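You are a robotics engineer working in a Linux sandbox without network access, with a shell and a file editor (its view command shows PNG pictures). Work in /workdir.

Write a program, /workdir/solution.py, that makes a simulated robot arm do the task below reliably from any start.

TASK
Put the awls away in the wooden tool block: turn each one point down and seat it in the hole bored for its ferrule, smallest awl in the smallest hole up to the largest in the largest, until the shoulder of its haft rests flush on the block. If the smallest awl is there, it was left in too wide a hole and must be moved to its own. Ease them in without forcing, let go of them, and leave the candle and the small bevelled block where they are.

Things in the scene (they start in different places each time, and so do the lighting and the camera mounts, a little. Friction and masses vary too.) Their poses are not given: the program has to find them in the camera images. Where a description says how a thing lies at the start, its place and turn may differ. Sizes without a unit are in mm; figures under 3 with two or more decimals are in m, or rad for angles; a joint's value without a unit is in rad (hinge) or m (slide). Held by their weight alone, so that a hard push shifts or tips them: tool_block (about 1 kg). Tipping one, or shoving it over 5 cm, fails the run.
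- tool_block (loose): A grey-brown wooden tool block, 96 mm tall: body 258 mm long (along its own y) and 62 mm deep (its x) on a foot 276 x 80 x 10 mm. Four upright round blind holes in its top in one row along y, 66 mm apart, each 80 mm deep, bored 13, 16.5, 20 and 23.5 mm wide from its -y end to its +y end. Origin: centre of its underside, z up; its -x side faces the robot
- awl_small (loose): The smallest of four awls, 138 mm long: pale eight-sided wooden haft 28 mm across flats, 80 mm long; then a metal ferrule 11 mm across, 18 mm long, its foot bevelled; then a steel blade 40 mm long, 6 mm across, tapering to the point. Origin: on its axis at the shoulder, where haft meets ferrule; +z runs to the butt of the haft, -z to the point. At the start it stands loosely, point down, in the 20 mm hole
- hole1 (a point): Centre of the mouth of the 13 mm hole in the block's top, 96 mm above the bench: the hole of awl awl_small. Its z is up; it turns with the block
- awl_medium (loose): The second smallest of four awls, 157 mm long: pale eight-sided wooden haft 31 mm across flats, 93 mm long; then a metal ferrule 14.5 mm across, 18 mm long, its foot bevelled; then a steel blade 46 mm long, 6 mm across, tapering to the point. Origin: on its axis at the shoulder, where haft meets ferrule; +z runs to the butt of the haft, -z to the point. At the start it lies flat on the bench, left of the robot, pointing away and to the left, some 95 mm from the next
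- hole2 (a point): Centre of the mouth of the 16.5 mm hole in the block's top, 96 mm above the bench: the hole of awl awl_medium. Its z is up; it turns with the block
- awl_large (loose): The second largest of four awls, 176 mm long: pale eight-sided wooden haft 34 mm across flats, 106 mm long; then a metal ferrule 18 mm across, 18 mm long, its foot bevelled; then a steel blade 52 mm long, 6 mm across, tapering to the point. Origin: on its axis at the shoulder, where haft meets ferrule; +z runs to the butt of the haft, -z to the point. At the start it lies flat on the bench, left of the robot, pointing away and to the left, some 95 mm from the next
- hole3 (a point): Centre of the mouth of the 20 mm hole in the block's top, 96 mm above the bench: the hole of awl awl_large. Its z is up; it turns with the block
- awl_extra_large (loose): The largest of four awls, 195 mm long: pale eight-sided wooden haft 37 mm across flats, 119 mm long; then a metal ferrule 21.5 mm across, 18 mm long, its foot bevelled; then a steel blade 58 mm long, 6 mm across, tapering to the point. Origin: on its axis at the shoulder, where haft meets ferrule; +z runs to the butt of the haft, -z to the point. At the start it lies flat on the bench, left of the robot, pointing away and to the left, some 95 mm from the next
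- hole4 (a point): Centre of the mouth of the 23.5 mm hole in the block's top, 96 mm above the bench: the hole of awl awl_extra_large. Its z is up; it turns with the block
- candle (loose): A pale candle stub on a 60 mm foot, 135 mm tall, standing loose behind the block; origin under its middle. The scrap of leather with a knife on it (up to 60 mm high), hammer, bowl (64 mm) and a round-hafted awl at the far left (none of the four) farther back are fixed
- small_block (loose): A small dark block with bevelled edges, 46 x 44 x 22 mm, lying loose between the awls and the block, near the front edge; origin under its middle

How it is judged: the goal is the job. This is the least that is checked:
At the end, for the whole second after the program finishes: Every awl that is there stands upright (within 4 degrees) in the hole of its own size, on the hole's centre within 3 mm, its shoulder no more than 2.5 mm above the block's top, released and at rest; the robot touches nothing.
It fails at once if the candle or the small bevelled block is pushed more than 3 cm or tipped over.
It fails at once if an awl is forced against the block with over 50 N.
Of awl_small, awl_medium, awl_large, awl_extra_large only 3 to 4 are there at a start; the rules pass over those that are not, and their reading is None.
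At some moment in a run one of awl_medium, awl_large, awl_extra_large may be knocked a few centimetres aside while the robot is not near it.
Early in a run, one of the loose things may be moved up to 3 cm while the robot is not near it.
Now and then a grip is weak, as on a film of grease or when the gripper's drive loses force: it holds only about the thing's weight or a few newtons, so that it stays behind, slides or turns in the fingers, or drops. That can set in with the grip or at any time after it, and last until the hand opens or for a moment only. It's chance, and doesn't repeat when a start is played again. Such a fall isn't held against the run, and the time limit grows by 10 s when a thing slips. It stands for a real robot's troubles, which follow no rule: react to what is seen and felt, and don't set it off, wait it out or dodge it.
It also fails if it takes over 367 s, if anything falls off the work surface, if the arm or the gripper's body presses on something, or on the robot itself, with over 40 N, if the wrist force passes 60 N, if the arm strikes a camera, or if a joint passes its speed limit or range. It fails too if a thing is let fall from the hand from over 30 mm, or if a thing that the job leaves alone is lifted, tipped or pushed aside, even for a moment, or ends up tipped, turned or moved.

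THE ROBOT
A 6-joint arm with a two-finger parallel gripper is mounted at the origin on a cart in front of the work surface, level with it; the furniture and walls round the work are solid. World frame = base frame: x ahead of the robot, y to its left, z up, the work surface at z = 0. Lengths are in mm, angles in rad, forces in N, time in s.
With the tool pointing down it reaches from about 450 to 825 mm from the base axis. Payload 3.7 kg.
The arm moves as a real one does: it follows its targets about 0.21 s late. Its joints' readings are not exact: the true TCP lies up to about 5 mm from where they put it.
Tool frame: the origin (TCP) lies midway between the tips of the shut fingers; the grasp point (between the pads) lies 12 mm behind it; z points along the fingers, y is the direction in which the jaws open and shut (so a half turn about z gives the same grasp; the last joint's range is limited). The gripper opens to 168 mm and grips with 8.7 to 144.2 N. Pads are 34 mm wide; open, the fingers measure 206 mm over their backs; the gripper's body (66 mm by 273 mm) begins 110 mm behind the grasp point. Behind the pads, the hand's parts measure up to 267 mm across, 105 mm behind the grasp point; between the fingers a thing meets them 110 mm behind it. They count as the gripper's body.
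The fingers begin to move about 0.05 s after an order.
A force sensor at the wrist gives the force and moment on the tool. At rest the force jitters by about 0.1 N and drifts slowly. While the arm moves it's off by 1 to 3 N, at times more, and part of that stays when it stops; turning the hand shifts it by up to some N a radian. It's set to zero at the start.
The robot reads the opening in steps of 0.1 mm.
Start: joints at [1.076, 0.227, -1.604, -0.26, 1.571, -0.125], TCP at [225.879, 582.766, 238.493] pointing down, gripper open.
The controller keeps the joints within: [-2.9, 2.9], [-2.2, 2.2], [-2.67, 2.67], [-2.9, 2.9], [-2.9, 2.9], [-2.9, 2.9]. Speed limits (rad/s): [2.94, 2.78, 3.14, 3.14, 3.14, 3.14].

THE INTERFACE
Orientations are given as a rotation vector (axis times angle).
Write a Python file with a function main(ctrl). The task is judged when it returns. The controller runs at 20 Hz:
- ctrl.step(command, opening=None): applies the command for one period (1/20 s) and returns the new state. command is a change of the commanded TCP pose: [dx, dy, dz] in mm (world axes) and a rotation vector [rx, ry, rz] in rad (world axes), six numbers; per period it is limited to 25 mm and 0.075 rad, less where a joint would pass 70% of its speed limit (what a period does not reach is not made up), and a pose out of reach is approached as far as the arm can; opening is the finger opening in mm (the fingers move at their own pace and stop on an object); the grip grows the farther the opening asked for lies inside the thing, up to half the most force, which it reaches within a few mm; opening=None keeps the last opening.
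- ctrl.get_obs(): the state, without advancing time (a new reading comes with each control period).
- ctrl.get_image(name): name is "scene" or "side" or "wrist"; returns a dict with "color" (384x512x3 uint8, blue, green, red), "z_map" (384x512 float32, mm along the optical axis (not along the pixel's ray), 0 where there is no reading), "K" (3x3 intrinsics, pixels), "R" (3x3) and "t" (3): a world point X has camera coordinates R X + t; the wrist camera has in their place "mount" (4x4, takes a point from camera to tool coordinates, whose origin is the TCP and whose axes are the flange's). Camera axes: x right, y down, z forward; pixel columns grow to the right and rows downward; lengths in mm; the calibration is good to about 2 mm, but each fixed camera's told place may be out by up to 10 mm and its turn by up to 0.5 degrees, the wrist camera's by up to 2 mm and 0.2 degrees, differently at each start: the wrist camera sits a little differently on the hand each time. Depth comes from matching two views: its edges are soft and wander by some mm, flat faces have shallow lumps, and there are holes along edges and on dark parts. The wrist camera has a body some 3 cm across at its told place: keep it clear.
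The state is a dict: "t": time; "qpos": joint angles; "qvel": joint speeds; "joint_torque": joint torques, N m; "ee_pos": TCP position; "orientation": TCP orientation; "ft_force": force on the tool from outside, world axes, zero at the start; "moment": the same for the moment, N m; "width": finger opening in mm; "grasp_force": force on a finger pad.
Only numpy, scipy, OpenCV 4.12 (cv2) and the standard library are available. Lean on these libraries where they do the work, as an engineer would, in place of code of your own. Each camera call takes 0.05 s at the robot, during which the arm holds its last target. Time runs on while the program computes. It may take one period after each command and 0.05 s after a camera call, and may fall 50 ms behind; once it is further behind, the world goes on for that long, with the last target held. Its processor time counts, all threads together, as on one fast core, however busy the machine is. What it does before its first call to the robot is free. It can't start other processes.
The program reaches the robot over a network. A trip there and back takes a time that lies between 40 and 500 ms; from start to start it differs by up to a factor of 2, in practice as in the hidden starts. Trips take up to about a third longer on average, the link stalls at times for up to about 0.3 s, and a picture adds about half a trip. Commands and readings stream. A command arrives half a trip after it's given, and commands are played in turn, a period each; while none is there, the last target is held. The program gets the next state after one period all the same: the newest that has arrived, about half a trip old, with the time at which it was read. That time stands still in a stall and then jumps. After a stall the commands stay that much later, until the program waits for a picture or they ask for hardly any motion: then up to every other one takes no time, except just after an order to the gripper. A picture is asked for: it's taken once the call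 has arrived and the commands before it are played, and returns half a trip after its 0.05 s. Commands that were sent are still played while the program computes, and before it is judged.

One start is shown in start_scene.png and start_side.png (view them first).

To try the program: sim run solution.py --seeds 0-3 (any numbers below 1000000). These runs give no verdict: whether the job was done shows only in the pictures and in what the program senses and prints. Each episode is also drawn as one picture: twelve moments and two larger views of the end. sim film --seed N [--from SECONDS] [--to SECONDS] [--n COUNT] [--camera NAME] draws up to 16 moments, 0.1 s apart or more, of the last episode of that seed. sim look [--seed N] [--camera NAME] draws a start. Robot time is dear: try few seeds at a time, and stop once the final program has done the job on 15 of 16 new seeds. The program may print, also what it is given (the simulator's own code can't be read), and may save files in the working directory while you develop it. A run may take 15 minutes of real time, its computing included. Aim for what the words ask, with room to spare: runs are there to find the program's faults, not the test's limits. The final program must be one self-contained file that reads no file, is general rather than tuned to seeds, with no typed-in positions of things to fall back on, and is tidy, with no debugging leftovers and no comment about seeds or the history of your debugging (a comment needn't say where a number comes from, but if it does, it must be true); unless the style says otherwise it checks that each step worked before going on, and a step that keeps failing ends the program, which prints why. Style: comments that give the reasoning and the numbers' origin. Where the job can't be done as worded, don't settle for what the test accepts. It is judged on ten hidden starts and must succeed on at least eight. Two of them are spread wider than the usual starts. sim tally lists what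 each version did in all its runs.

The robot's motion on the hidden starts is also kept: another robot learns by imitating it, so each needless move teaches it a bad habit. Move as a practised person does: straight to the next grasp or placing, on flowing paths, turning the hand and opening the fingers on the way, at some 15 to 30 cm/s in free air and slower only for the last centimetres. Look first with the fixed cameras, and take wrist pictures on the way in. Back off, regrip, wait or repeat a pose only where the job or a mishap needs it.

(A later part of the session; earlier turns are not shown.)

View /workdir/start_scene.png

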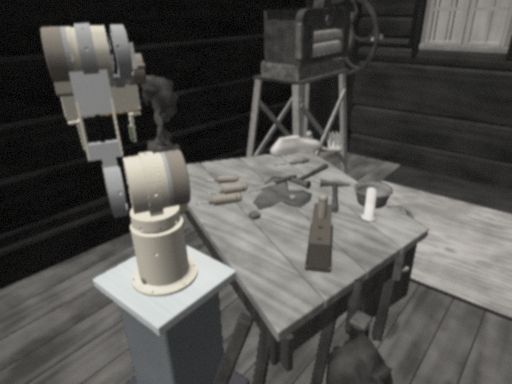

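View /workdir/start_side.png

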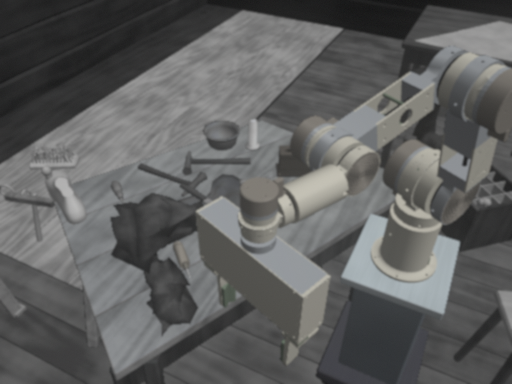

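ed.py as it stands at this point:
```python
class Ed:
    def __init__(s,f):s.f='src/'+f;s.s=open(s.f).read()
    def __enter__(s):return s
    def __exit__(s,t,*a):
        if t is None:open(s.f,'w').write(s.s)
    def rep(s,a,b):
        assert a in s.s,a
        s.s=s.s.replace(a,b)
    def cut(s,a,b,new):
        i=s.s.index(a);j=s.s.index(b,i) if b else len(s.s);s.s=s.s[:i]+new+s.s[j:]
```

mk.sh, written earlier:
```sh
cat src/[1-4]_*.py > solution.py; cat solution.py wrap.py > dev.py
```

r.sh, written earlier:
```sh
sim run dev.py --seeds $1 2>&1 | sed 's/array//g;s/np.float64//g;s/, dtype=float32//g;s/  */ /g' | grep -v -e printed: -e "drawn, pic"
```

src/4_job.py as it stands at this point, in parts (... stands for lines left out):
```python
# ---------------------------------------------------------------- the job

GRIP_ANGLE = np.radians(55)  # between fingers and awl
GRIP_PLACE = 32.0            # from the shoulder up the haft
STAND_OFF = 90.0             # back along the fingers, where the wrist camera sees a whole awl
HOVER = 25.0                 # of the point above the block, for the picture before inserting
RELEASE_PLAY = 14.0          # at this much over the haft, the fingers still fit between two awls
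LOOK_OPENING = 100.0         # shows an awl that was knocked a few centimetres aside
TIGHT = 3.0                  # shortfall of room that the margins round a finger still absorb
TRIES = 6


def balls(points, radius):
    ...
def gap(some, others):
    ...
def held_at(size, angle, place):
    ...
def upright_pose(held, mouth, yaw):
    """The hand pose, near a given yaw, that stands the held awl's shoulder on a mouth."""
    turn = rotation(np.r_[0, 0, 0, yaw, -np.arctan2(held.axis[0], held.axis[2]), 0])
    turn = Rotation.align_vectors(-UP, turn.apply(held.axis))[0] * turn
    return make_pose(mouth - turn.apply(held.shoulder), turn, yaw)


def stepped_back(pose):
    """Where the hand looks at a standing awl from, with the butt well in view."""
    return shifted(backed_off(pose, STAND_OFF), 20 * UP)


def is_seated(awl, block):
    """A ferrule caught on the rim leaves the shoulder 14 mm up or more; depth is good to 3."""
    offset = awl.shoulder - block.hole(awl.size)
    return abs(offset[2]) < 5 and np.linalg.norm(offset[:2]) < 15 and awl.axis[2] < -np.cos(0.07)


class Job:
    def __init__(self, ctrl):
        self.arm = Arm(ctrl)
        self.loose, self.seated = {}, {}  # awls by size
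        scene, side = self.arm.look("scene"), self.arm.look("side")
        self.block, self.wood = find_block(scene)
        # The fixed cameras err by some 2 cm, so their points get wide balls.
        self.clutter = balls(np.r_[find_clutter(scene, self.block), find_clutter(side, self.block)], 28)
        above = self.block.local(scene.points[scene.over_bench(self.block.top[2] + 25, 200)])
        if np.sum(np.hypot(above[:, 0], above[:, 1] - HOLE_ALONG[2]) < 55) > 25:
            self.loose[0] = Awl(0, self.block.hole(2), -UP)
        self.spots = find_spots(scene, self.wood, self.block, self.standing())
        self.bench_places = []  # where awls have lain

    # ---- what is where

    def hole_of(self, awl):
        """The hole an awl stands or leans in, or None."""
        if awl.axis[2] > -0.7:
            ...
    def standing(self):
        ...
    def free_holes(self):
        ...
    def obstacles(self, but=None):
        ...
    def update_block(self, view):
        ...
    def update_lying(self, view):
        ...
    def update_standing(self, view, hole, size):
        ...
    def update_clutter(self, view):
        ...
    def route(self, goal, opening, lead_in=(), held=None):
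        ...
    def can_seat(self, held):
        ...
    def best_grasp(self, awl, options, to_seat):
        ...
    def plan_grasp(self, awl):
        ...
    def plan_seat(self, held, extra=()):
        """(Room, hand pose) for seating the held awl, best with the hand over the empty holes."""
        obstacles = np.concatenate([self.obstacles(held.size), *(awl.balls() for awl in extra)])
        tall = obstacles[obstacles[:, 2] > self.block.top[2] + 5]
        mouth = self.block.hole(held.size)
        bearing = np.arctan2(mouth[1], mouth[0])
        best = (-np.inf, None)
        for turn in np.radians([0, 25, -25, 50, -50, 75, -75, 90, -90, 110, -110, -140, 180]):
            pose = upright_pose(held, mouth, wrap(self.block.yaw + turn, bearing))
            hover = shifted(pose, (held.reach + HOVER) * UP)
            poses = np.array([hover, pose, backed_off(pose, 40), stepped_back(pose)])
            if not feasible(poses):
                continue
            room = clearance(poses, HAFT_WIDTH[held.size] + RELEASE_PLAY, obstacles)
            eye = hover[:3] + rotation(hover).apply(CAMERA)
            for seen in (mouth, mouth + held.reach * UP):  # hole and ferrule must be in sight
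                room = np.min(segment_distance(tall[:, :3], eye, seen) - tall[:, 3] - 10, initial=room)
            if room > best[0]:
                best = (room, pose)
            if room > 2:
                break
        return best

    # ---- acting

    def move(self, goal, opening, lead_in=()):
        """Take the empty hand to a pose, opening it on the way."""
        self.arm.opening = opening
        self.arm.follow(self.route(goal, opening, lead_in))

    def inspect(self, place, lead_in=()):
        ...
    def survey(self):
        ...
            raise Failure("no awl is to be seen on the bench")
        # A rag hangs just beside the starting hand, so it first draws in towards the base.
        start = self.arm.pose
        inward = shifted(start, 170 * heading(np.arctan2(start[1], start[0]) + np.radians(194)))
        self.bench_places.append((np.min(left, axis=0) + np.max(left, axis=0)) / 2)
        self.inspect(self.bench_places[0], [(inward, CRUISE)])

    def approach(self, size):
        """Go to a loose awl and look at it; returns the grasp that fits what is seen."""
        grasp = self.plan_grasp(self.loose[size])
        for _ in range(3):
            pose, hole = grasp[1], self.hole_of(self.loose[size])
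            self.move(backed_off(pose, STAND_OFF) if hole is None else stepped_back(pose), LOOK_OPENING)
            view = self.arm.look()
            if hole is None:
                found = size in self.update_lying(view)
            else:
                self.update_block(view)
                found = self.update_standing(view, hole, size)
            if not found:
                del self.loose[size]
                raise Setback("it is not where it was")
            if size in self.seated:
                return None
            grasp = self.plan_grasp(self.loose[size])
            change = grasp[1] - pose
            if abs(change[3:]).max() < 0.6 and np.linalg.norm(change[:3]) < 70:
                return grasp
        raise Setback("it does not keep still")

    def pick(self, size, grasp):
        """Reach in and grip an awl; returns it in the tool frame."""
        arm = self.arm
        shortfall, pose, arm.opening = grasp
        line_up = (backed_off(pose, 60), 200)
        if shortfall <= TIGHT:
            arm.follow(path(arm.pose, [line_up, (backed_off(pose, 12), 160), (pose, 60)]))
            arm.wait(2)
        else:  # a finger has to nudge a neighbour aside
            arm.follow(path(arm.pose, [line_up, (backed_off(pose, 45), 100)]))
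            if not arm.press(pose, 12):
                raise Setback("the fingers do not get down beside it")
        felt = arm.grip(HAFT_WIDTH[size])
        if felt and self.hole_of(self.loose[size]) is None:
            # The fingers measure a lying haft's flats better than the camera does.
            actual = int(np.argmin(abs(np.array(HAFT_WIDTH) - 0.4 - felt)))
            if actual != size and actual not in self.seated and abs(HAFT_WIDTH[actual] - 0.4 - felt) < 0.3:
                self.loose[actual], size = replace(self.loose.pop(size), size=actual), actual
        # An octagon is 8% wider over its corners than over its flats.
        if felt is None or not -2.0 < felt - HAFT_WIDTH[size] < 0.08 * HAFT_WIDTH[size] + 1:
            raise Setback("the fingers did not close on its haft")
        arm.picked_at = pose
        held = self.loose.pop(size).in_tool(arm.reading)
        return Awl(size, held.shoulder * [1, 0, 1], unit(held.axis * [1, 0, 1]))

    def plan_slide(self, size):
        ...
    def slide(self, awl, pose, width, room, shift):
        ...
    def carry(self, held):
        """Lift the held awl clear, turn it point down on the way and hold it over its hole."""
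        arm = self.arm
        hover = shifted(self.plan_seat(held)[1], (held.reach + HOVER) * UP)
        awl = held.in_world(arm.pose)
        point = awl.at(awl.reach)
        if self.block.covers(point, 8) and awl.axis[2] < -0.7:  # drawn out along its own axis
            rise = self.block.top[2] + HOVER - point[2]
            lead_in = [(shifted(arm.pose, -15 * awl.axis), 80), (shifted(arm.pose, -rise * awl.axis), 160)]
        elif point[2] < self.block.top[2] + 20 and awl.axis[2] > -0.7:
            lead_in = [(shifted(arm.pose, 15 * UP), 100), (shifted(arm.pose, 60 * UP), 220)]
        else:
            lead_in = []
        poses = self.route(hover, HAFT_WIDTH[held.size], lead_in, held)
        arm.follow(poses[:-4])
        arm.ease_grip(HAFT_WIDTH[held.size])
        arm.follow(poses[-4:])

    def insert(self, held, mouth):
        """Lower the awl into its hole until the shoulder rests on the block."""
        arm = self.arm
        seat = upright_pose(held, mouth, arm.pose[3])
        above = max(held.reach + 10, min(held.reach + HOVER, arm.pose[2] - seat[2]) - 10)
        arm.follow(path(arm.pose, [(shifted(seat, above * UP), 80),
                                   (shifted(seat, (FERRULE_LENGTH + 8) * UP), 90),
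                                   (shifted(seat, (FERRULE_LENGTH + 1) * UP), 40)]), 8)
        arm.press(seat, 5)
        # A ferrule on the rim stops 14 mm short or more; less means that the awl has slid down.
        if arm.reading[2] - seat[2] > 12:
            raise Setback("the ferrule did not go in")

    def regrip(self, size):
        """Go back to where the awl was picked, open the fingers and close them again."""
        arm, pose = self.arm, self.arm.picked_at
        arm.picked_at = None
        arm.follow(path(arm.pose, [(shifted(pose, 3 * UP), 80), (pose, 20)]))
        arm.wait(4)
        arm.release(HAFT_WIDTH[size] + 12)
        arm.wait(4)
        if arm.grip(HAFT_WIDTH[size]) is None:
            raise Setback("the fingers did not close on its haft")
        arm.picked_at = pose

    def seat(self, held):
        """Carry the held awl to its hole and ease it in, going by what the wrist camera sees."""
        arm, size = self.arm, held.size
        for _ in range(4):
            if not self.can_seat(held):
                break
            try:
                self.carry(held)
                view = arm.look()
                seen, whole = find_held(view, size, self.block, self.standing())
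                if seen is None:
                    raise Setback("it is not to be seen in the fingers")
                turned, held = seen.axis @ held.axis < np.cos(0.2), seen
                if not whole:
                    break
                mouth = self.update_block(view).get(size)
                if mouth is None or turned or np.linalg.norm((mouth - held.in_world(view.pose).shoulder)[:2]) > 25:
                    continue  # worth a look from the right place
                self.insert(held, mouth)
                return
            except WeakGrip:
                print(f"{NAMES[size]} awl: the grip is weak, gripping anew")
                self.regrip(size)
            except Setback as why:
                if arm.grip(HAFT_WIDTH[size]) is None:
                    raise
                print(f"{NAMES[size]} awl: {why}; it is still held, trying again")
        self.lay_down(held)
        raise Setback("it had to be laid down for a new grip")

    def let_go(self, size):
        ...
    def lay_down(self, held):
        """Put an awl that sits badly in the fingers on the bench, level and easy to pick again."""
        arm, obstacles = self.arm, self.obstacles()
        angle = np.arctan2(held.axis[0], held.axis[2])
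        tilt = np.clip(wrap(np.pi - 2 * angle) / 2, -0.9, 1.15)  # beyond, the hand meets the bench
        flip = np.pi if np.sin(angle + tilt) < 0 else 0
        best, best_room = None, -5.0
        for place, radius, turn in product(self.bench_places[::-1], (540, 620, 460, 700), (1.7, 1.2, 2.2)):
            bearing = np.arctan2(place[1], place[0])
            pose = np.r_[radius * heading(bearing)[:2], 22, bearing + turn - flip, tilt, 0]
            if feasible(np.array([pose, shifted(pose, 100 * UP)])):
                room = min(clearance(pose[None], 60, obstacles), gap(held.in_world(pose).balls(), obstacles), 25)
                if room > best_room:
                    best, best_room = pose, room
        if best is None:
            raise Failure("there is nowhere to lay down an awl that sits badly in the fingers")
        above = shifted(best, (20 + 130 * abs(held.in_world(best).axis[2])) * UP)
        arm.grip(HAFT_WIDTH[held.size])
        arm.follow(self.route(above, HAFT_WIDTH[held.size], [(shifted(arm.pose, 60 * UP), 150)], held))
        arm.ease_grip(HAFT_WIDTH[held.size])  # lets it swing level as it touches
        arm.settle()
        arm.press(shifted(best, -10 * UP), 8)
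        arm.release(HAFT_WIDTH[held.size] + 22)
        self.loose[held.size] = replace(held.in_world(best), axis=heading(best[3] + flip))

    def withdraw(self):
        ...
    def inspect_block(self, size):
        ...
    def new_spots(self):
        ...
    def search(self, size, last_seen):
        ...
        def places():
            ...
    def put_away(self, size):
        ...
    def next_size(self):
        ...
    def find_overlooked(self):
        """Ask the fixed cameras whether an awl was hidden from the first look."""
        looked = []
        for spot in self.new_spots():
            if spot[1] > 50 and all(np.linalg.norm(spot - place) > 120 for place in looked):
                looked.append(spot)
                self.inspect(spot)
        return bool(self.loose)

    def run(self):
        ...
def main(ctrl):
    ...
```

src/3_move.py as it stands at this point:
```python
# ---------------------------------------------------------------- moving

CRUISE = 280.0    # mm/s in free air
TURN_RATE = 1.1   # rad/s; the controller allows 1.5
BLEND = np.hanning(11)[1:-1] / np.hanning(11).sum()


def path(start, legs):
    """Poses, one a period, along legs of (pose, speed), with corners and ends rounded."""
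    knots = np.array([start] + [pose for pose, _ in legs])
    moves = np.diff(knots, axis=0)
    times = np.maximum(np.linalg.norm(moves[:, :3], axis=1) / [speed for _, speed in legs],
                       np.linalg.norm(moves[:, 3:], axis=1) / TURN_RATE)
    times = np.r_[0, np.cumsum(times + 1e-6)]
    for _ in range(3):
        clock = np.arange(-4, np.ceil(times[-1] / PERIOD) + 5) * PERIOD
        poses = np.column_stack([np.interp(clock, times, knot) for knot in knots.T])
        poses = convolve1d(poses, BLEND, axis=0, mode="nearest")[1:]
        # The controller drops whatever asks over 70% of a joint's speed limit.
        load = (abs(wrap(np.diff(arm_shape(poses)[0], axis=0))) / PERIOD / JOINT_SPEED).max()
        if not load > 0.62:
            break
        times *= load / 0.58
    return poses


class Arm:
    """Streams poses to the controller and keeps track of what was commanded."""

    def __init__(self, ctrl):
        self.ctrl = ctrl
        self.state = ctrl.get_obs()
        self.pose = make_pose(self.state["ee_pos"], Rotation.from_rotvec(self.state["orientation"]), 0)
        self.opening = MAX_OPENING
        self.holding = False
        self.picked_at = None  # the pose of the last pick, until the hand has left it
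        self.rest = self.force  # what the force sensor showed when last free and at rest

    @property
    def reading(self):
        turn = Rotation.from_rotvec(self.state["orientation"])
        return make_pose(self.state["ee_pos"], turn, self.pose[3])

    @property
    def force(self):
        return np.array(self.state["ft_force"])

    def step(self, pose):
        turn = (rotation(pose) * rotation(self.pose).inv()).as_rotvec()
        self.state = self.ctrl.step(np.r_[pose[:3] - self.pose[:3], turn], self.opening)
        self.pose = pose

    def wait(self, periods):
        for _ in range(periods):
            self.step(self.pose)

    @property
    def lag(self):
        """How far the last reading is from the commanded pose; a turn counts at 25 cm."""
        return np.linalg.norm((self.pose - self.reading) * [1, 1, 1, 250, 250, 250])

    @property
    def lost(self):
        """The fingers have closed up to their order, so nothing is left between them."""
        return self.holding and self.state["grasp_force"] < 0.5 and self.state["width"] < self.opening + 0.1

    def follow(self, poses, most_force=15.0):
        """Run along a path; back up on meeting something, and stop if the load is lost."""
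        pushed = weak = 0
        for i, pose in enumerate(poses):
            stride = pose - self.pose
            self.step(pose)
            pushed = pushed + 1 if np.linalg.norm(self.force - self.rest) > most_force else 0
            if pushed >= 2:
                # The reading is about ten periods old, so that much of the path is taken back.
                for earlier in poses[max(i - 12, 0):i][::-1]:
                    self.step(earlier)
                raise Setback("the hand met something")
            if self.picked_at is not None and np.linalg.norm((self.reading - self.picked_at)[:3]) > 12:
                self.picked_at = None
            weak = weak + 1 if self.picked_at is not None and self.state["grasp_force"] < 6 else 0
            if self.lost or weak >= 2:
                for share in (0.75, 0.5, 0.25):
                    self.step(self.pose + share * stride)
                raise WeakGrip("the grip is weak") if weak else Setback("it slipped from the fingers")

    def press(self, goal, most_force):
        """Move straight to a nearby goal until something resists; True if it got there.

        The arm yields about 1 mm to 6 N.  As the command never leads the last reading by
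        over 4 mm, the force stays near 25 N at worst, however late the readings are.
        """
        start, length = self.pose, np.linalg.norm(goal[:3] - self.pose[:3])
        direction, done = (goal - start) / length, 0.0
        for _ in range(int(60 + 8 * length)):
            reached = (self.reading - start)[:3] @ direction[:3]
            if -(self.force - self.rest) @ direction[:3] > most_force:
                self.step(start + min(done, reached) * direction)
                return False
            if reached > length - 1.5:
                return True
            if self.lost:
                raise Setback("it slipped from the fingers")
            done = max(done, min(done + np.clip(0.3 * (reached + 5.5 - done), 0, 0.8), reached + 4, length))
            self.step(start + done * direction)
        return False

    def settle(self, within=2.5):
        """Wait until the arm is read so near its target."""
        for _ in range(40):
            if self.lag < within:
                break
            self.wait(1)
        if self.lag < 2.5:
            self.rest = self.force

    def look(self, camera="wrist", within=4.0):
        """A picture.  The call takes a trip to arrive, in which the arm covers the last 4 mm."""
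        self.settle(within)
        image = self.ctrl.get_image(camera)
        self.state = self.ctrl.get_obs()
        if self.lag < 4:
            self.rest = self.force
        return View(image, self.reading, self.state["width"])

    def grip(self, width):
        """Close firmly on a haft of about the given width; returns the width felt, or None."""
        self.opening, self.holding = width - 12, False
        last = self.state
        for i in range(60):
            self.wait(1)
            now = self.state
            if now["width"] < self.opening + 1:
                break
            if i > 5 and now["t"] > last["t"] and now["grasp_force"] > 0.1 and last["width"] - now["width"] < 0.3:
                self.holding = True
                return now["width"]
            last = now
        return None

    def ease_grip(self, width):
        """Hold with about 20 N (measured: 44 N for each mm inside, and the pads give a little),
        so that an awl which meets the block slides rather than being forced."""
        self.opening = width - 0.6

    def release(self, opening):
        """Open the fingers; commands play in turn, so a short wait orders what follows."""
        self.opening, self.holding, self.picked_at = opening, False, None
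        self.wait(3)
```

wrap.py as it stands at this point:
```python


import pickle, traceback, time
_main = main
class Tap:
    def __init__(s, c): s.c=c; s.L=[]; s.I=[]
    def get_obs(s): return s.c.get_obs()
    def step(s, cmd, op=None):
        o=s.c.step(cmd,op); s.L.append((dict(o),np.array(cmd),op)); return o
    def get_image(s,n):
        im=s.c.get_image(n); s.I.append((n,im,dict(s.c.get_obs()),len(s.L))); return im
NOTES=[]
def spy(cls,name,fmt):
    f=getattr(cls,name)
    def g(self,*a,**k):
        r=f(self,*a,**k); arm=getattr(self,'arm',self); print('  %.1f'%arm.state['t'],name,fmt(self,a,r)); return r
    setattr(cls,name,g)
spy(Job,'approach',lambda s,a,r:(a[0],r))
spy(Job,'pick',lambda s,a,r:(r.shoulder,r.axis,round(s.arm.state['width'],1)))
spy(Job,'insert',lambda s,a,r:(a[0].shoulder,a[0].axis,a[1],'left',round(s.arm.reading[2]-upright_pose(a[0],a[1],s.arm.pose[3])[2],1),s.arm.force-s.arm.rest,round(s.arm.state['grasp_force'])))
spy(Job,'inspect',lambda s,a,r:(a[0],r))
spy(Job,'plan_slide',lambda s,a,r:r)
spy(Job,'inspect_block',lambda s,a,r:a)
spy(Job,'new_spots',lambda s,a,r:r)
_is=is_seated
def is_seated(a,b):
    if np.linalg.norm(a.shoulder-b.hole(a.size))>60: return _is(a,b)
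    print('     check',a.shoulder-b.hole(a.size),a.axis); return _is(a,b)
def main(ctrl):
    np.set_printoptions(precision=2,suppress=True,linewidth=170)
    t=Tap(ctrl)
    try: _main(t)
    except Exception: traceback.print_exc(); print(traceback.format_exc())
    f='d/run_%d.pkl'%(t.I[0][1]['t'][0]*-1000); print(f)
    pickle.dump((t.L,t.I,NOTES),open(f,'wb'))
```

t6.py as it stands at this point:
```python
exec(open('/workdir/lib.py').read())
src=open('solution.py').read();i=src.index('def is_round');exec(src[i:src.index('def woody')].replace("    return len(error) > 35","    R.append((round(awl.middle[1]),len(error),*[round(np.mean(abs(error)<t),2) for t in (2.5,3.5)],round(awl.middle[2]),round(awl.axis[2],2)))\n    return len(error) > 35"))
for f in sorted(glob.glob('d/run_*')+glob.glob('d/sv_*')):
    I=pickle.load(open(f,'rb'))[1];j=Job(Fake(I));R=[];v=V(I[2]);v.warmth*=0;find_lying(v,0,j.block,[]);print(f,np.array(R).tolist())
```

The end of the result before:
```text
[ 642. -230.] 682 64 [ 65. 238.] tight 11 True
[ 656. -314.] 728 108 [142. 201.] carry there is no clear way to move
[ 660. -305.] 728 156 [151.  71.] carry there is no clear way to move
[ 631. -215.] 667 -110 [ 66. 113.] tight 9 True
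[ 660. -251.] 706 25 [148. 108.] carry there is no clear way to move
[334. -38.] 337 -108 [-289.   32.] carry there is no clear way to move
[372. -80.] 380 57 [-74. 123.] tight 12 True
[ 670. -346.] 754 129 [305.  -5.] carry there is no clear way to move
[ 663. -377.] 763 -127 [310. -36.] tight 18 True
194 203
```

```bash
cd /workdir; cat > inj.py <<'E'

done=set()
_seat=Job.seat;_ins=Job.insert
def dump(job,held,xy,yaw):
    arm=job.arm;ang=np.arctan2(held.axis[0],held.axis[2]);p=np.r_[xy,22,yaw,np.pi/2-ang,0]
    arm.follow(job.route(shifted(p,35*UP),30,[(shifted(arm.pose,95*UP),150)],held));arm.ease_grip(HAFT_WIDTH[held.size]);arm.settle();arm.press(shifted(p,-10*UP),5)
    arm.release(HAFT_WIDTH[held.size]+20);arm.follow(path(arm.pose,[(backed_off(arm.pose,60),150),(shifted(backed_off(arm.pose,120),[0,40,100]),200)]),30);arm.settle()
    raise Setback('INJECTED drop')
def seat(self,held):
    if held.size in DUMP and ('d',held.size) not in done:
        done.add(('d',held.size));dump(self,held,*DUMP[held.size])
    return _seat(self,held)
def insert(self,held,mouth):
    arm=self.arm
    if held.size in JAM and ('j',held.size) not in done:
        done.add(('j',held.size));return _ins(self,held,mouth+JAM[held.size])
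    if held.size in LEAN and ('l',held.size) not in done:
        done.add(('l',held.size));s=upright_pose(held,mouth+LEAN[held.size],arm.pose[3])
        arm.follow(path(arm.pose,[(shifted(s,(held.reach+10)*UP),80),(shifted(s,22*UP),60)]));arm.press(shifted(s,15*UP),2);return
    return _ins(self,held,mouth)
Job.seat=seat;Job.insert=insert
E
(cat dev.py inj.py; echo "DUMP={0:((430,-60),2.9),2:((560,0),0.5)};JAM={2:np.array([5.,-1,0])};LEAN={3:np.array([5.5,-3,0])}") > /dev/null; sh mk.sh;(cat dev.py inj.py; echo "DUMP={0:((450,-40),2.6),2:((600,-30),0.7)};JAM={2:np.array([5.,-1,0])};LEAN={3:np.array([5.5,-3,0])}") > dev2.py; sed 's/dev.py/dev2.py/' r.sh > r2.sh; sh r2.sh 0
```

```text
seed 0: ran (85.06 s, 1.25 s of it while the program computed)
 peaks (forces smoothed over 0.04 s; joint_speed as a share of its limit): {'wrist_N': 26.79, 'joint_speed': 0.5}
 3.9 inspect (([527.91, 272.66, 30.33]), {2, 3})
 6.6 approach (0, (0.0, ([ 513.34, -224.19, 131.03, 0.96, -0.97, 0. ]), 50.0))
 8.4 pick (([26.22, 0. , 19.45]), ([0.82, 0. , 0.57]), 27.9)
 small awl: there is no clear way to move
 10.4 approach (0, (0.0, ([ 511.88, -226.89, 132.78, 0.94, -0.94, 0. ]), 50.0))
 12.3 pick (([26.19, 0. , 19.43]), ([0.82, 0. , 0.57]), 27.3)
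 19.0 insert (([26.36, 2.51, 21.16]), ([0.81, 0.02, 0.59]), ([ 436.65, -333.48, 100.16]), 'left', (1.2), ([ 0.51, -0.58, -0.03]), 18)
 check [-0.3 -0.78 -0.82] [-0.01 0.02 -1. ]
 small awl seated at 20.5 s
 21.1 new_spots []
 24.6 approach (2, (0.0, ([629.41, 301.65, 17.72, 1.81, 0.61, 0. ]), 56.0))
 26.4 pick (([27.25, -0. , 16.68]), ([ 0.82, -0. , 0.57]), 33.6)
 large awl: INJECTED drop
 34.8 new_spots [([562.24, -42.45, 48.97]), ([576.49, -12.04, 34.97])]
 36.5 inspect (([562.24, -42.45, 48.97]), {2})
 38.2 approach (2, ((1.1168212890625), ([603.33, -15.87, 35.14, 0.72, 0.25, 0. ]), 56.0))
 40.1 pick (([24.23, -0. , -0.27]), ([ 0.96, -0. , 0.28]), 33.7)
 large awl: the ferrule did not go in; it is still held, trying again
 52.9 insert (([25.98, 1.71, 0.24]), ([0.96, 0. , 0.28]), ([ 514.61, -224.97, 100.16]), 'left', (1.2), ([-0.01, -0.13, 0.09]), 30)
 check [ 2.15 16.05 -6. ] [-0.05 0.01 -1. ]
 check [ -2.35 -15.81 -4.32] [ 0. -0. -1.]
 large awl: it does not sit flush
 check [ 1.47 0.06 -0.36] [ 0.03 0.02 -1. ]
 57.5 approach (2, None)
 large awl seated at 57.5 s
 61.0 approach (3, (0.0, ([417.78, 288.11, 16.89, 2.75, 0.61, 0. ]), 59.0))
 62.8 pick (([28.74, -0. , 15.35]), ([ 0.82, -0. , 0.57]), 36.6)
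 check [ 0.66 -9.25 15.34] [ 0.05 -0.03 -1. ]
 check [ 2.3 -9.84 15.99] [ 0.06 -0.04 -1. ]
 extra large awl: it does not sit flush
 check [ 1.2 -9.66 15.16] [ 0.04 -0.03 -1. ]
 72.9 approach (3, (0.0, ([ 554.27, -173.65, 147.58, 0.96, -0.96, 0. ]), 59.0))
 74.6 pick (([26.08, 0. , 19.41]), ([0.82, 0. , 0.57]), 36.6)
 81.4 insert (([24.42, 3.83, 18.04]), ([0.82, 0.06, 0.57]), ([ 551.33, -171.68, 100.36]), 'left', (1.4), ([0.04, 0.11, 0.14]), 33)
 check [-4.08 -6.89 -3.58] [ 0.01 -0. -1. ]
 extra large awl seated at 82.9 s
 83.5 new_spots []
 done: every awl found is seated
 d/run_294650.pkl
1 run
```

```bash
cd /workdir; python3 - <<'E'
from ed import Ed
with Ed('4_job.py') as e:
    e.rep('''with the butt well in view."""
    return shifted(backed_off(pose, STAND_OFF), 20 * UP)''','''with its butt and the block's top in view."""
    pose = np.r_[pose[:4], max(pose[4], -GRIP_ANGLE), pose[5]]
    return shifted(backed_off(pose, STAND_OFF), 20 * UP)''')
    e.rep('''14 mm up or more; depth is good to 3."""''','''14 mm up or more; seated awls read -4 to +3."""''')
    e.rep("return abs(offset[2]) < 5 and np.linalg.norm(offset[:2]) < 15 and","return -9 < offset[2] < 5 and np.linalg.norm(offset[:2]) < 25 and")
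E
sh mk.sh;(cat dev.py inj.py; cat <<'E'
DUMP={0:((500,-40),1.3)};JAM={};LEAN={}
_bg=Job.best_grasp
def bg(self,awl,options,to_seat):
    if awl.size==3 and not any(p[2]>-1 and i>2 for i,p in enumerate(self.bench_places)):
        return None if to_seat else _bg(self,awl,options[2:4],False)
    return _bg(self,awl,options,to_seat)
Job.best_grasp=bg
E
) > dev2.py; sh r2.sh 1
```

```text
seed 1: stopped at 24.90 s: the force at the wrist passed 60 N (24.9 s, 0.46 s of it while the program computed)
 peaks (forces smoothed over 0.04 s; joint_speed as a share of its limit): {'wrist_N': 62.31, 'joint_speed': 0.41}
 3.6 inspect (([536.08, 290.63, 20.79]), {2, 3})
 6.2 approach (0, (0.0, ([ 409.88, -198.2 , 130.04, 1.15, -0.96, 0. ]), 50.0))
 8.0 pick (([26.49, -0. , 19.58]), ([ 0.82, -0. , 0.57]), 27.6)
 small awl: the hand met something
 18.3 new_spots [([487.18, -13.44, 19.7 ]), ([484.7 , -43.78, 14.72])]
 20.0 inspect (([484.7 , -43.78, 14.72]), {0})
 22.0 approach (0, (0.0, ([489.59, -38.41, 13.47, 1.69, 0.44, 0. ]), 50.0))
 23.8 pick (([29.73, -0. , 12.05]), ([ 0.91, -0. , 0.42]), 27.4)
 small awl: the grip is weak, gripping anew
1 run
```

```bash
cd /workdir; sim film --seed 1 --from 21.8 --to 24.9 --n 12 --camera wrist;  cp pics/part_0_1.png d/a.png; sim film --seed 1 --from 11 --to 18 --n 12 --camera side; ls -t pics | head -3
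```

```text
picture: /workdir/pics/part_1_1.png
picture: /workdir/pics/part_2_1.png
part_2_1.png
part_1_1.png
film_32_1.png
cp: cannot stat 'pics/part_0_1.png': No such file or directory
```

View /workdir/pics/part_1_1.png

View /workdir/pics/part_2_1.png

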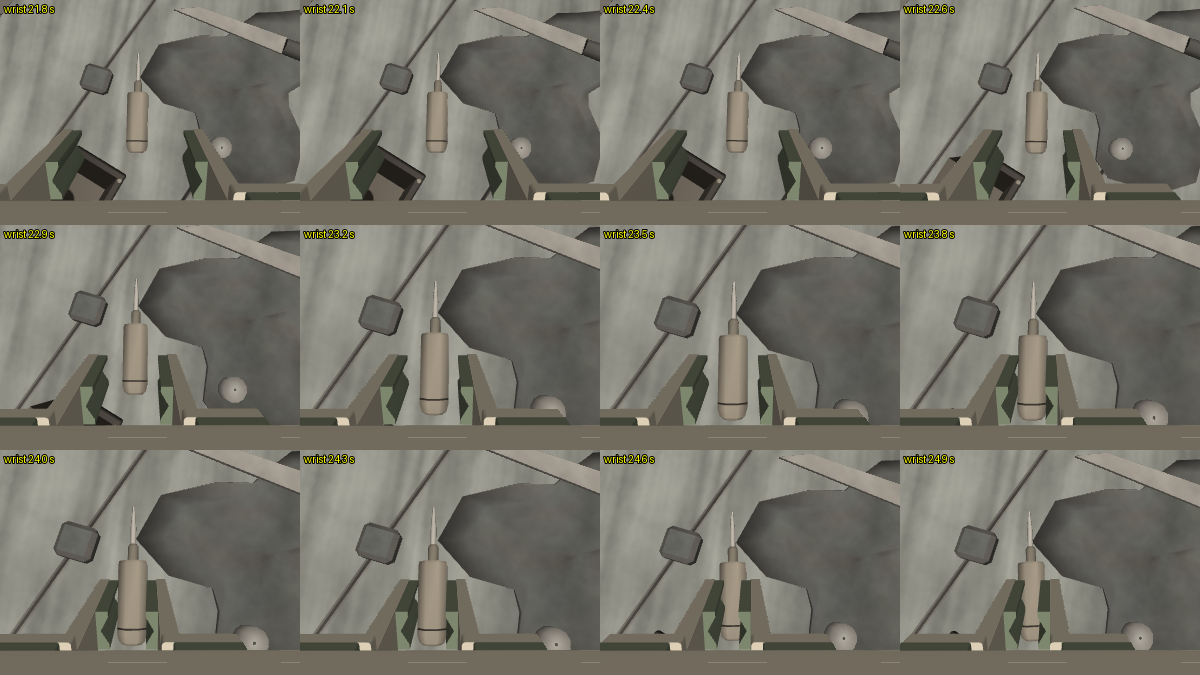

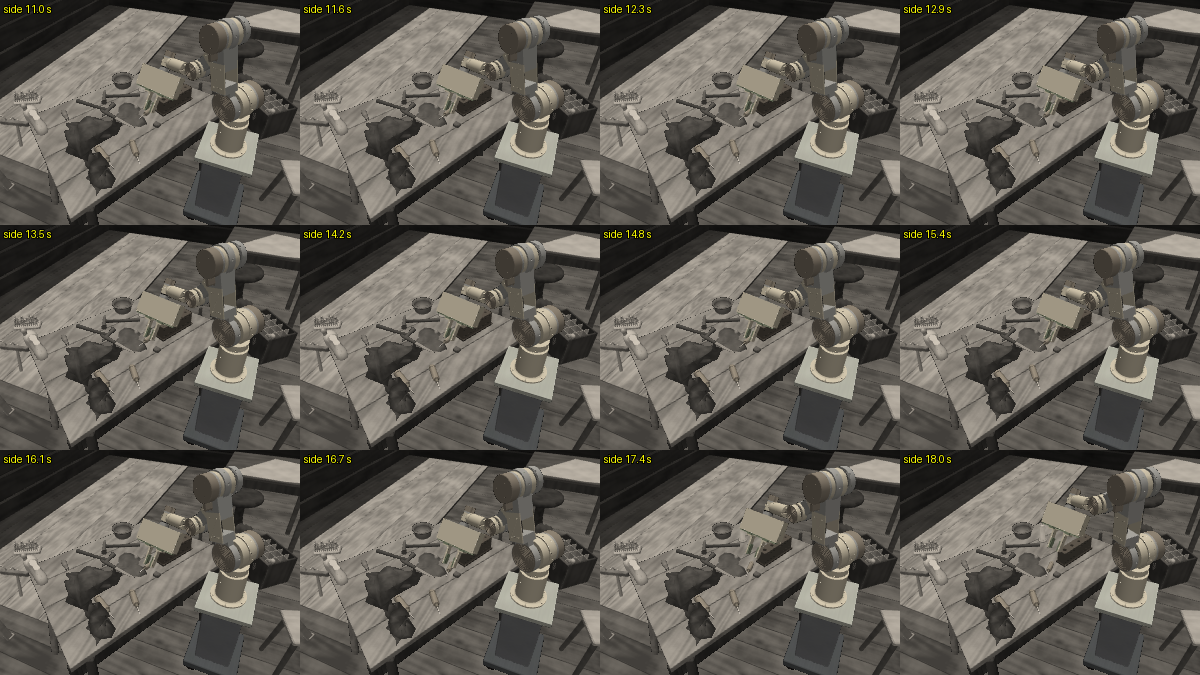

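```bash
cd /workdir; python3 - <<'E'
from ed import Ed
with Ed('4_job.py') as e:
    e.cut("    def regrip","    def seat(self","")
    e.rep('''            except WeakGrip:
                print(f"{NAMES[size]} awl: the grip is weak, gripping anew")
                self.regrip(size)
''','''            except WeakGrip:
                # Only opening the hand cures it.  If the awl came along, it is first set back down.
                arm.settle()
                if not arm.lost:
                    arm.press(arm.picked_at, 6)
                raise
''')
    e.rep('''        felt = arm.grip(HAFT_WIDTH[size])
''','''        felt = arm.grip(HAFT_WIDTH[size])
        if felt and arm.weak:
            print(f"{NAMES[size]} awl: the grip is weak, closing anew")
            arm.release(HAFT_WIDTH[size] + 10)
            arm.wait(4)
            felt = arm.grip(HAFT_WIDTH[size])
''')
    e.rep("HOVER = 25.0                 # of the point above the block, for the picture before inserting","HOVER = 50.0                 # the point's height over the block when carried: most of what it can slip")
    e.rep("def stepped_back(",'''def hover_pose(held, seat):
    """Where the awl waits for its picture: over the hole, and as near upright as keeps the
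    hole in view.  The picture ends 7.7 degrees beyond the fingers' direction."""
    mouth = held.in_world(seat).shoulder
    for lean in np.arange(0, 0.4, 0.04):
        pose = seat + [0, 0, held.reach + HOVER, 0, lean, 0]
        x, _, z = to_tool(pose, mouth) - CAMERA
        if np.arctan2(x, z) < np.radians(2.5):
            break
    return pose


def stepped_back(''')
    e.rep("            hover = shifted(pose, (held.reach + HOVER) * UP)\n","            hover = hover_pose(held, pose)\n")
    e.rep("for seen in (mouth, mouth + held.reach * UP):","for seen in (mouth, held.in_world(hover).at(FERRULE_LENGTH)):")
    e.rep("hover = shifted(self.plan_seat(held)[1], (held.reach + HOVER) * UP)","hover = hover_pose(held, self.plan_seat(held)[1])")
    e.rep('''        above = max(held.reach + 10, min(held.reach + HOVER, arm.pose[2] - seat[2]) - 10)
        arm.follow(path(arm.pose, [(shifted(seat, above * UP), 80),''','''        arm.follow(path(arm.pose, [(shifted(seat, (held.reach + 15) * UP), 110),''')
    e.rep("np.linalg.norm((mouth - held.in_world(view.pose).shoulder)[:2]) > 25","np.linalg.norm((mouth - view.pose[:3])[:2]) > 30")
    e.rep("(shifted(arm.pose, -15 * awl.axis), 80), (shifted(arm.pose, -rise * awl.axis), 160)","(shifted(arm.pose, -15 * awl.axis), 80), (shifted(arm.pose, -rise * awl.axis), 200)")
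    e.rep('''            if feasible(np.array([pose, shifted(pose, 100 * UP)])):
                room = min(clearance(pose[None], 60, obstacles), gap''','''            poses = np.array([pose, backed_off(pose, 40), stepped_back(pose)])
            if feasible(poses):
                room = min(clearance(poses, 60, obstacles), gap''')
with Ed('3_move.py') as e:
    e.rep('''    def follow(self''','''    @property
    def weak(self):
        """A firm grip reads 72 N; one that has given way was seen to read 1 to 9 N."""
        return self.state["grasp_force"] < 12

    def follow(self''')
    e.rep('self.picked_at is not None and self.state["grasp_force"] < 6','self.picked_at is not None and self.weak')
    e.rep("        start, length = self.pose, np.linalg.norm(goal[:3] - self.pose[:3])","        start, length = self.pose, np.linalg.norm(goal[:3] - self.pose[:3]) + 1e-6")
E
sh mk.sh;(cat dev.py inj.py; cat <<'E'
DUMP={0:((520,-30),1.9)};JAM={};LEAN={}
_bg=Job.best_grasp
def bg(self,awl,options,to_seat):
    if awl.size==3 and 'm' not in done:
        return None if to_seat else _bg(self,awl,options[2:4],False)
    return _bg(self,awl,options,to_seat)
Job.best_grasp=bg
_ld=Job.lay_down
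def ld(self,h):done.add('m');return _ld(self,h)
Job.lay_down=ld
E
) > dev2.py; sh r2.sh 1
```

```text
seed 1: ran (79.63 s, 0.88 s of it while the program computed)
 peaks (forces smoothed over 0.04 s; joint_speed as a share of its limit): {'wrist_N': 9.54, 'joint_speed': 0.44}
 3.6 inspect (([536.08, 290.63, 20.79]), {2, 3})
 6.2 approach (0, (0.0, ([ 409.88, -198.2 , 130.04, 1.15, -0.96, 0. ]), 50.0))
 8.0 pick (([26.49, -0. , 19.58]), ([ 0.82, -0. , 0.57]), 27.6)
 small awl: INJECTED drop
 17.7 new_spots [([497.67, -20.51, 16.28]), ([505.56, -45.75, 13.14])]
 19.9 inspect (([505.56, -45.75, 13.14]), {0})
 22.6 approach (0, ((0.3118247985839844), ([525.79, -55.15, 13.39, 2.38, 0.44, 0. ]), 40.0))
 24.4 pick (([53.62, -0. , 23.14]), ([ 0.91, -0. , 0.42]), 27.3)
 32.1 insert (([52.87, -0.06, 22.69]), ([ 0.9 , -0. , 0.43]), ([ 355.37, -318.66, 98.48]), 'left', (1.2), ([ 0.07, 0.04, -0.24]), 18)
 check [-2.1 -2.36 -1.11] [ 0. 0.02 -1. ]
 small awl seated at 33.5 s
 34.1 new_spots []
 37.0 approach (2, (0.0, ([455.86, 251.12, 15.72, 2.27, 0.61, 0. ]), 56.0))
 38.8 pick (([27.66, -0. , 16.69]), ([ 0.82, -0. , 0.57]), 33.6)
 47.1 insert (([26.85, -0.15, 15.76]), ([0.82, 0. , 0.58]), ([ 411.6 , -199.01, 98.55]), 'left', (1.3), ([ 0.16, 0.27, -0.03]), 21)
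 check [-1.54 -5.77 -1.4 ] [ 0. -0. -1.]
 large awl seated at 48.5 s
 52.9 approach (3, (0.0, ([558.4 , 411.91, 7.73, -0.55, 0. , 0. ]), 53.0))
 54.5 pick (([-40.24, 0. , -12.87]), ([-1., 0., -0.]), 36.6)
 extra large awl: it had to be laid down for a new grip
 66.4 approach (3, (0.0, ([439.46, 312.31, 16.55, 2.29, 0.61, 0. ]), 59.0))
 68.2 pick (([28.5 , -0. , 15.49]), ([ 0.82, -0. , 0.57]), 36.6)
 76.1 insert (([27.51, -0.42, 15.39]), ([0.82, 0. , 0.58]), ([ 439.46, -139.44, 98.48]), 'left', (1.4), ([-0.07, 0.03, 0.26]), 21)
 check [-2.43 -7.57 -1.82] [ 0.01 -0. -1. ]
 extra large awl seated at 77.5 s
 78.2 new_spots []
 done: every awl found is seated
 d/run_299966.pkl
1 run
```

```bash
cd /workdir; python3 - <<'E'
from ed import Ed
with Ed('4_job.py') as e:
    e.rep('''        for place, radius, turn in product(self.bench_places[::-1], (540, 620, 460, 700), (1.7, 1.2, 2.2)):
            bearing = np.arctan2(place[1], place[0])
''','''        # Places where awls have lain will do, and any farther out, away from the bench's edge.
        for place, farther, turn in product(self.bench_places[::-1], (20, 90, 160), (1.7, 1.2, 2.2)):
            bearing, radius = np.arctan2(place[1], place[0]), np.hypot(place[0], place[1]) + farther
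''')
    e.rep("        self.bench_places = []  # where awls have lain\n",'''        self.bench_places = []  # where awls have lain
        self.looked = []        # spots already inspected for an overlooked awl
        # A rag hangs just beside the starting hand, so its first move begins by drawing in
        # towards the base and a little to the left.
        start = self.arm.pose
        self.departure = [(shifted(start, 170 * heading(np.arctan2(start[1], start[0]) + np.radians(194))), CRUISE)]
''')
    e.cut("    def move(self","    def approach",'''    def move(self, goal, opening):
        """Take the empty hand to a pose, opening it on the way."""
        poses = self.route(goal, opening, self.departure)
        self.arm.opening, self.departure = opening, []
        self.arm.follow(poses)

    def inspect(self, place):
        """Take a wrist picture of a place on the bench, from some 45 cm."""
        bearing = np.arctan2(place[1], place[0])
        for turn, tilt in ((0.9, 0.2), (0.9, 0.45), (0.9, 0), (1.6, 0.3), (2.2, 0.5), (0, -0.4), (0.9, -0.3)):
            pose = backed_off(np.r_[place[:2], 0, bearing + turn, tilt, 0], 255)
            if feasible(pose[None]) and clearance(pose[None], MAX_OPENING, self.obstacles()) > 0:
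                self.move(pose, MAX_OPENING)
                self.update_lying(self.arm.look())
                return

    def survey(self):
        """Look at the awls that lie to the robot's left, on the way from the start."""
        left = [spot for spot in self.spots if spot[1] > 50]
        if left:
            self.bench_places.append((np.min(left, axis=0) + np.max(left, axis=0)) / 2)
            self.inspect(self.bench_places[0])

''')
    e.rep('''        looked = []
        for spot in self.new_spots():
            if spot[1] > 50 and all(np.linalg.norm(spot - place) > 120 for place in looked):
                looked.append(spot)
''','''        for spot in self.new_spots():
            if spot[1] > 50 and all(np.linalg.norm(spot - place) > 120 for place in self.looked):
                self.looked.append(spot)
''')
with Ed('../wrap.py') as e:
    e.rep("(a[0],r))\nspy(Job,'plan_slide'","(a[0],list(s.loose)))\nspy(Job,'plan_slide'")
E
sh mk.sh; python3 - <<'E'
exec(open('/workdir/lib.py').read())
for f in sorted(glob.glob('d/run_*')+glob.glob('d/sv_*'))[::2]:
    I=pickle.load(open(f,'rb'))[1];j=Job(Fake(I));v=V(I[0]);v.warmth*=0
    b,w=find_block(v);print(f,np.array(j.spots).round().tolist(),'|',np.array([s for s in find_spots(v,0,b,j.standing()) if s[1]>50]).round().tolist(),np.linalg.norm(b.top-j.block.top).round())
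E
```

```text
d/run_281162.pkl [[536.0, 406.0, 18.0]] | [[613.0, 81.0, 11.0], [536.0, 406.0, 16.0], [757.0, 52.0, 27.0]] 0.0
d/run_294650.pkl [[432.0, 266.0, 32.0], [624.0, 279.0, 29.0]] | [[435.0, 267.0, 30.0], [625.0, 285.0, 28.0]] 0.0
d/run_299660.pkl [[545.0, 313.0, 20.0], [544.0, 191.0, 19.0]] | [[546.0, 315.0, 19.0], [535.0, 203.0, 18.0]] 0.0
d/run_302211.pkl [[513.0, 289.0, 14.0]] | [[515.0, 292.0, 14.0]] 0.0
d/run_314747.pkl [[606.0, 260.0, 23.0]] | [[603.0, 259.0, 22.0], [626.0, 75.0, 20.0], [710.0, 114.0, 26.0]] 3.0
d/sv_288607.pkl [[547.0, 206.0, 33.0], [591.0, 332.0, 35.0], [422.0, 183.0, 30.0]] | [[419.0, 192.0, 28.0], [549.0, 207.0, 31.0], [594.0, 333.0, 32.0], [792.0, 300.0, 20.0]] 0.0
d/sv_291930.pkl [[523.0, 289.0, 17.0]] | [[526.0, 295.0, 19.0]] 0.0
d/sv_299707.pkl [[457.0, 236.0, 27.0], [556.0, 195.0, 27.0], [654.0, 295.0, 33.0]] | [[500.0, 218.0, 24.0], [655.0, 297.0, 31.0]] 0.0
d/sv_303337.pkl [[450.0, 161.0, 19.0], [569.0, 220.0, 17.0]] | [[447.0, 161.0, 20.0], [567.0, 223.0, 17.0]] 0.0
d/sv_314747.pkl [[606.0, 260.0, 23.0]] | [[603.0, 259.0, 22.0], [626.0, 75.0, 20.0], [710.0, 114.0, 26.0]] 3.0
```

```bash
cd /workdir; sed -i 's/# towards the base and a little to the left\./# roughly towards the base./' src/4_job.py; sh mk.sh; sh r.sh 100-105 | grep -v -e " pick " | cut -c1-190
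```

```text
seed 100: ran (51.6 s, 0.47 s of it while the program computed)
 peaks (forces smoothed over 0.04 s; joint_speed as a share of its limit): {'wrist_N': 6.59, 'joint_speed': 0.51}
 4.3 inspect (([638.09, 299.6 , 30.95]), [0, 3, 1])
 7.1 approach (0, (0.0, ([ 521.14, -242.9 , 130.55, 0.86, -0.96, 0. ]), 50.0))
 16.1 insert (([25.34, 0.44, 17.93]), ([ 0.83, -0.01, 0.56]), ([ 437.94, -344.81, 99.64]), 'left', (1.3), ([-0.51, 0.31, 0.34]), 43)
 check [-0.25 -2.24 -0.6 ] [ 0. -0.01 -1. ]
 small awl seated at 17.7 s
 21.4 approach (1, (0.0, ([628.87, 390.02, 11.74, 2.73, 0.28, 0. ]), 53.0))
 32.0 insert (([33.86, 1.1 , 2.86]), ([0.96, 0. , 0.28]), ([ 480.15, -294.74, 99. ]), 'left', (1.2), ([0.04, 2. , 0.36]), 21)
 check [-1.49 -1.52 -0.73] [ 0.02 0. -1. ]
 medium awl seated at 33.6 s
 34.3 new_spots []
 37.5 approach (3, (0.0, ([652.68, 273.06, 16.69, 2.35, 0.61, 0. ]), 59.0))
 48.0 insert (([28.96, 2.15, 15.07]), ([0.82, 0.02, 0.58]), ([ 566.03, -192.19, 99.19]), 'left', (1.3), ([-0.3 , 0.18, 0.23]), 22)
 check [-2.51 -7.36 -1.46] [ 0.02 0. -1. ]
 extra large awl seated at 49.5 s
 50.1 new_spots []
 done: every awl found is seated
 d/run_304230.pkl
seed 101: ran (63.81 s, 0.61 s of it while the program computed)
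 peaks (forces smoothed over 0.04 s; joint_speed as a share of its limit): {'wrist_N': 6.58, 'joint_speed': 0.49}
 4.0 inspect (([562.63, 258.1 , 14.91]), [0, 3, 2, 1])
 6.8 approach (0, (0.0, ([ 539.69, -261.12, 130.55, 0.98, -0.97, 0. ]), 50.0))
 16.0 insert (([25.34, 0.1 , 18.14]), ([ 0.83, -0.02, 0.56]), ([ 471.02, -374.39, 100.83]), 'left', (1.1), ([-0.52, -0.14, -0.34]), 28)
 check [ 1.76 2. -0.4 ] [ 0.02 -0.01 -1. ]
 small awl seated at 17.5 s
 20.7 approach (1, (0.0, ([461.62, 206.16, 18.24, 2.48, 0.61, 0. ]), 53.0))
 31.1 insert (([25.82, 1.17, 17.48]), ([0.82, 0. , 0.57]), ([ 506.09, -318.32, 100.68]), 'left', (1.2), ([0.08, 0.14, 0.3 ]), 19)
 check [ 2.5 1.35 -0.67] [ 0.02 -0.01 -1. ]
 medium awl seated at 32.6 s
 36.0 approach (2, (0.0, ([497.99, 306.24, 18.56, 2.84, 0.61, 0. ]), 56.0))
 46.1 insert (([27.68, 0.7 , 16.94]), ([ 0.82, -0.01, 0.58]), ([ 540.43, -261.96, 100.74]), 'left', (1.4), ([-1.17, 0.95, 0.24]), 20)
 check [-2.08 -4.63 -1.36] [ 0.01 0. -1. ]
 large awl seated at 47.6 s
 50.6 approach (3, (0.0, ([658.62, 298.74, 19.23, 2.23, 0.61, 0. ]), 59.0))
 60.8 insert (([28.39, 0.86, 15.33]), ([ 0.82, -0.01, 0.57]), ([ 574.91, -205.68, 101.22]), 'left', (1.2), ([ 0.06, -0.21, -0.07]), 21)
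 check [-3.52 -7.46 -2.69] [ 0. 0. -1.]
 extra large awl seated at 62.4 s
 done: every awl found is seated
 d/run_302130.pkl
seed 102: ran (66.76 s, 0.97 s of it while the program computed)
 peaks (forces smoothed over 0.04 s; joint_speed as a share of its limit): {'wrist_N': 17.56, 'joint_speed': 0.34}
 3.6 inspect (([544.32, 331.76, 23.8 ]), [0, 3, 1])
 7.1 approach (0, (0.0, ([ 571.22, -341.71, 128.22, 0.99, -0.95, 0. ]), 50.0))
 16.2 insert (([24.6 , 1.93, 19.26]), ([0.82, 0.02, 0.58]), ([ 453.31, -402.26, 98.59]), 'left', (1.2), ([-0.13, -0.15, -0.39]), 21)
 check [-4.7 -5.96 -0.63] [-0.02 0.02 -1. ]
 small awl seated at 17.7 s
 21.4 approach (1, ((10.517181396484375), ([531.87, 393.51, 18.66, 2.36, 0.61, 0. ]), 53.0))
 23.1 approach (3, (0.0, ([584.49, 307.52, 19.07, 2.45, 0.61, 0. ]), 59.0))
 33.7 insert (([49.4 , 0.74, 31.26]), ([ 0.82, -0.01, 0.57]), ([ 631.02, -311.61, 98.65]), 'left', (1.2), ([-0.06, 0.07, -0.06]), 22)
 check [-1.06 -4.63 -0.72] [ 0. 0. -1.]
 extra large awl seated at 35.1 s
 38.4 approach (1, (0.0, ([538.81, 389.92, 18.57, 2.51, 0.61, 0. ]), 53.0))
 medium awl: the grip is weak
 52.5 approach (1, (0.0, ([541.9 , 392.07, 18.88, 2.5 , 0.61, 0. ]), 53.0))
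 63.2 insert (([26.58, 1.36, 18.36]), ([0.82, 0.01, 0.57]), ([ 513.3 , -371. , 97.36]), 'left', (1.3), ([0.14, 0.13, 0.3 ]), 19)
 check [ 3.06 -5.18 -1.35] [-0. 0. -1.]
 medium awl seated at 64.7 s
 65.3 new_spots []
 done: every awl found is seated
 d/run_289106.pkl
seed 103: ran (47.03 s, 0.42 s of it while the program computed)
 peaks (forces smoothed over 0.04 s; joint_speed as a share of its limit): {'wrist_N': 8.21, 'joint_speed': 0.55}
 3.9 inspect (([595.23, 251.22, 10.23]), [0, 2, 1])
 6.5 approach (0, (0.0, ([ 444.08, -223.96, 129.42, 0.78, -0.96, 0. ]), 50.0))
 14.6 insert (([26.35, 2.61, 18.61]), ([0.82, 0.01, 0.57]), ([ 351.2 , -317.1 , 98.71]), 'left', (1.5), ([ 0.23, -0.25, -0.08]), 20)
 check [-1.6 -1.76 0.4 ] [ 0. -0.01 -1. ]
 small awl seated at 15.9 s
 19.3 approach (1, (0.0, ([536.3 , 237.88, 16.47, 2.72, 0.61, 0. ]), 53.0))
 28.9 insert (([25.43, 2.44, 17.08]), ([0.82, 0. , 0.58]), ([ 397.51, -270.42, 98.12]), 'left', (1.3), ([-1.05, 0.82, 4.48]), 20)
 check [ 1.3 -1.32 0.05] [ 0.01 -0.01 -1. ]
 medium awl seated at 30.2 s
 34.0 approach (2, (0.0, ([649.09, 254.12, 14.95, 2.44, 0.44, 0. ]), 56.0))
 43.6 insert (([30.92, 2.38, 9.81]), ([0.91, 0.01, 0.42]), ([ 444.36, -223.58, 98.38]), 'left', (1.5), ([ 0.26, -0.26, 0.14]), 24)
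 check [-4.1 -6.19 0.1 ] [ 0.02 -0.01 -1. ]
 large awl seated at 45.1 s
 45.6 new_spots []
 done: every awl found is seated
 d/run_307367.pkl
seed 104: ran (66.97 s, 1.13 s of it while the program computed)
 peaks (forces smoothed over 0.04 s; joint_speed as a share of its limit): {'wrist_N': 9.97, 'joint_speed': 0.53}
 3.6 inspect (([520.39, 203.79, 15.8 ]), [0, 3, 2, 1])
 6.3 approach (0, (0.0, ([ 468.87, -309.36, 131.86, 0.68, -0.95, 0. ]), 50.0))
 14.6 insert (([25.84, 0.38, 19.59]), ([ 0.82, -0.01, 0.58]), ([ 368.14, -396.7 , 99.55]), 'left', (1.2), ([-0.48, 0.26, 0.39]), 27)
 check [-2.98 -5.13 0.3 ] [-0.01 0.01 -1. ]
 small awl seated at 16.0 s
 19.3 approach (1, ((7.9616664581298835), ([465.29, 230.57, 12.14, 1.78, 0.28, 0. ]), 43.0))
 19.3 plan_slide (Awl(size=1, shoulder=([460.31, 254.05, 18.95]), axis=([-0.21, 0.98, 0. ])), ([452. , 293.18, 11.95, 1.78, 0.1 , 0. ]), 5.0, (28.280309326171874), ([34.24, 7.27, -0. ]))
 25.2 approach (1, (0.0, ([498.82, 231.16, 17.37, 1.78, 0.61, 0. ]), 53.0))
 35.1 insert (([25.91, 0.08, 18.33]), ([ 0.82, -0.01, 0.57]), ([ 418.29, -353.88, 99.31]), 'left', (1.1), ([-0.23, 0.69, 0.06]), 19)
 check [-2.17 -2.95 -0.48] [ 0. 0.01 -1. ]
 medium awl seated at 36.5 s
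 39.9 approach (2, (0.0, ([629.67, 217.05, 15.64, 2.7 , 0.44, 0. ]), 56.0))
 49.7 insert (([31.64, 0.83, 10.26]), ([ 0.9 , -0. , 0.43]), ([ 468.95, -311.21, 99.51]), 'left', (1.3), ([-0.18, -0.35, 0.1 ]), 21)
 check [-5.09 -3.5 -0.85] [ 0.01 0.01 -1. ]
 large awl seated at 51.1 s
 54.4 approach (3, (0.0, ([390.18, 237.26, 16.73, 2.16, 0.61, 0. ]), 59.0))
 64.2 insert (([28.02, 0.82, 15.23]), ([0.82, 0. , 0.57]), ([ 520.34, -268.16, 99.28]), 'left', (1.3), ([-0.15, 0.64, 0.06]), 21)
 check [-3.35 -6.31 -2.09] [ 0.01 0. -1. ]
 extra large awl seated at 65.5 s
 done: every awl found is seated
 d/run_291093.pkl
seed 105: ran (62.17 s, 0.62 s of it while the program computed)
 peaks (forces smoothed over 0.04 s; joint_speed as a share of its limit): {'wrist_N': 6.81, 'joint_speed': 0.46}
 3.7 inspect (([553.83, 238.07, 27.06]), [0, 3, 2, 1])
 6.5 approach (0, (0.0, ([ 556.16, -319.6 , 130.02, 0.84, -0.96, 0. ]), 50.0))
 15.1 insert (([26.21, 2.76, 19.16]), ([ 0.82, -0. , 0.57]), ([ 468.63, -418.44, 97.94]), 'left', (1.4), ([0.25, 0.26, 0.07]), 24)
 check [1. 2.01 0.13] [-0. 0. -1.]
 small awl seated at 16.5 s
 19.9 approach (1, (0.0, ([677.21, 260.23, 12.19, 2.66, 0.28, 0. ]), 53.0))
 30.5 insert (([34.43, 3.42, 3.37]), ([0.96, 0.01, 0.27]), ([ 514.09, -368.45, 97.71]), 'left', (1.3), ([-0.02, -0.24, -0.52]), 21)
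 check [-0.5 14.82 -2.61] [-0.04 0.03 -1. ]
 medium awl seated at 31.9 s
 34.9 approach (2, (0.0, ([412.51, 188.67, 16.46, 2.55, 0.61, 0. ]), 56.0))
 45.1 insert (([27.18, 3.18, 16.28]), ([0.82, 0. , 0.57]), ([ 557.77, -318.97, 97.6 ]), 'left', (1.4), ([-0.26, 0.14, 0.31]), 21)
 check [-2.08 -6.74 -1.55] [ 0.01 0. -1. ]
 large awl seated at 46.4 s
 49.5 approach (3, (0.0, ([450.15, 315.32, 16.67, 2.34, 0.61, 0. ]), 59.0))
 59.4 insert (([28.68, 3.95, 15.62]), ([0.82, 0.02, 0.58]), ([ 601.9 , -269.89, 97.44]), 'left', (1.5), ([-0.3 , 0.03, 0.14]), 27)
 check [-2.76 -6.73 -1.46] [ 0. -0. -1.]
 extra large awl seated at 60.7 s
 done: every awl found is seated
 d/run_310057.pkl
6 run
```

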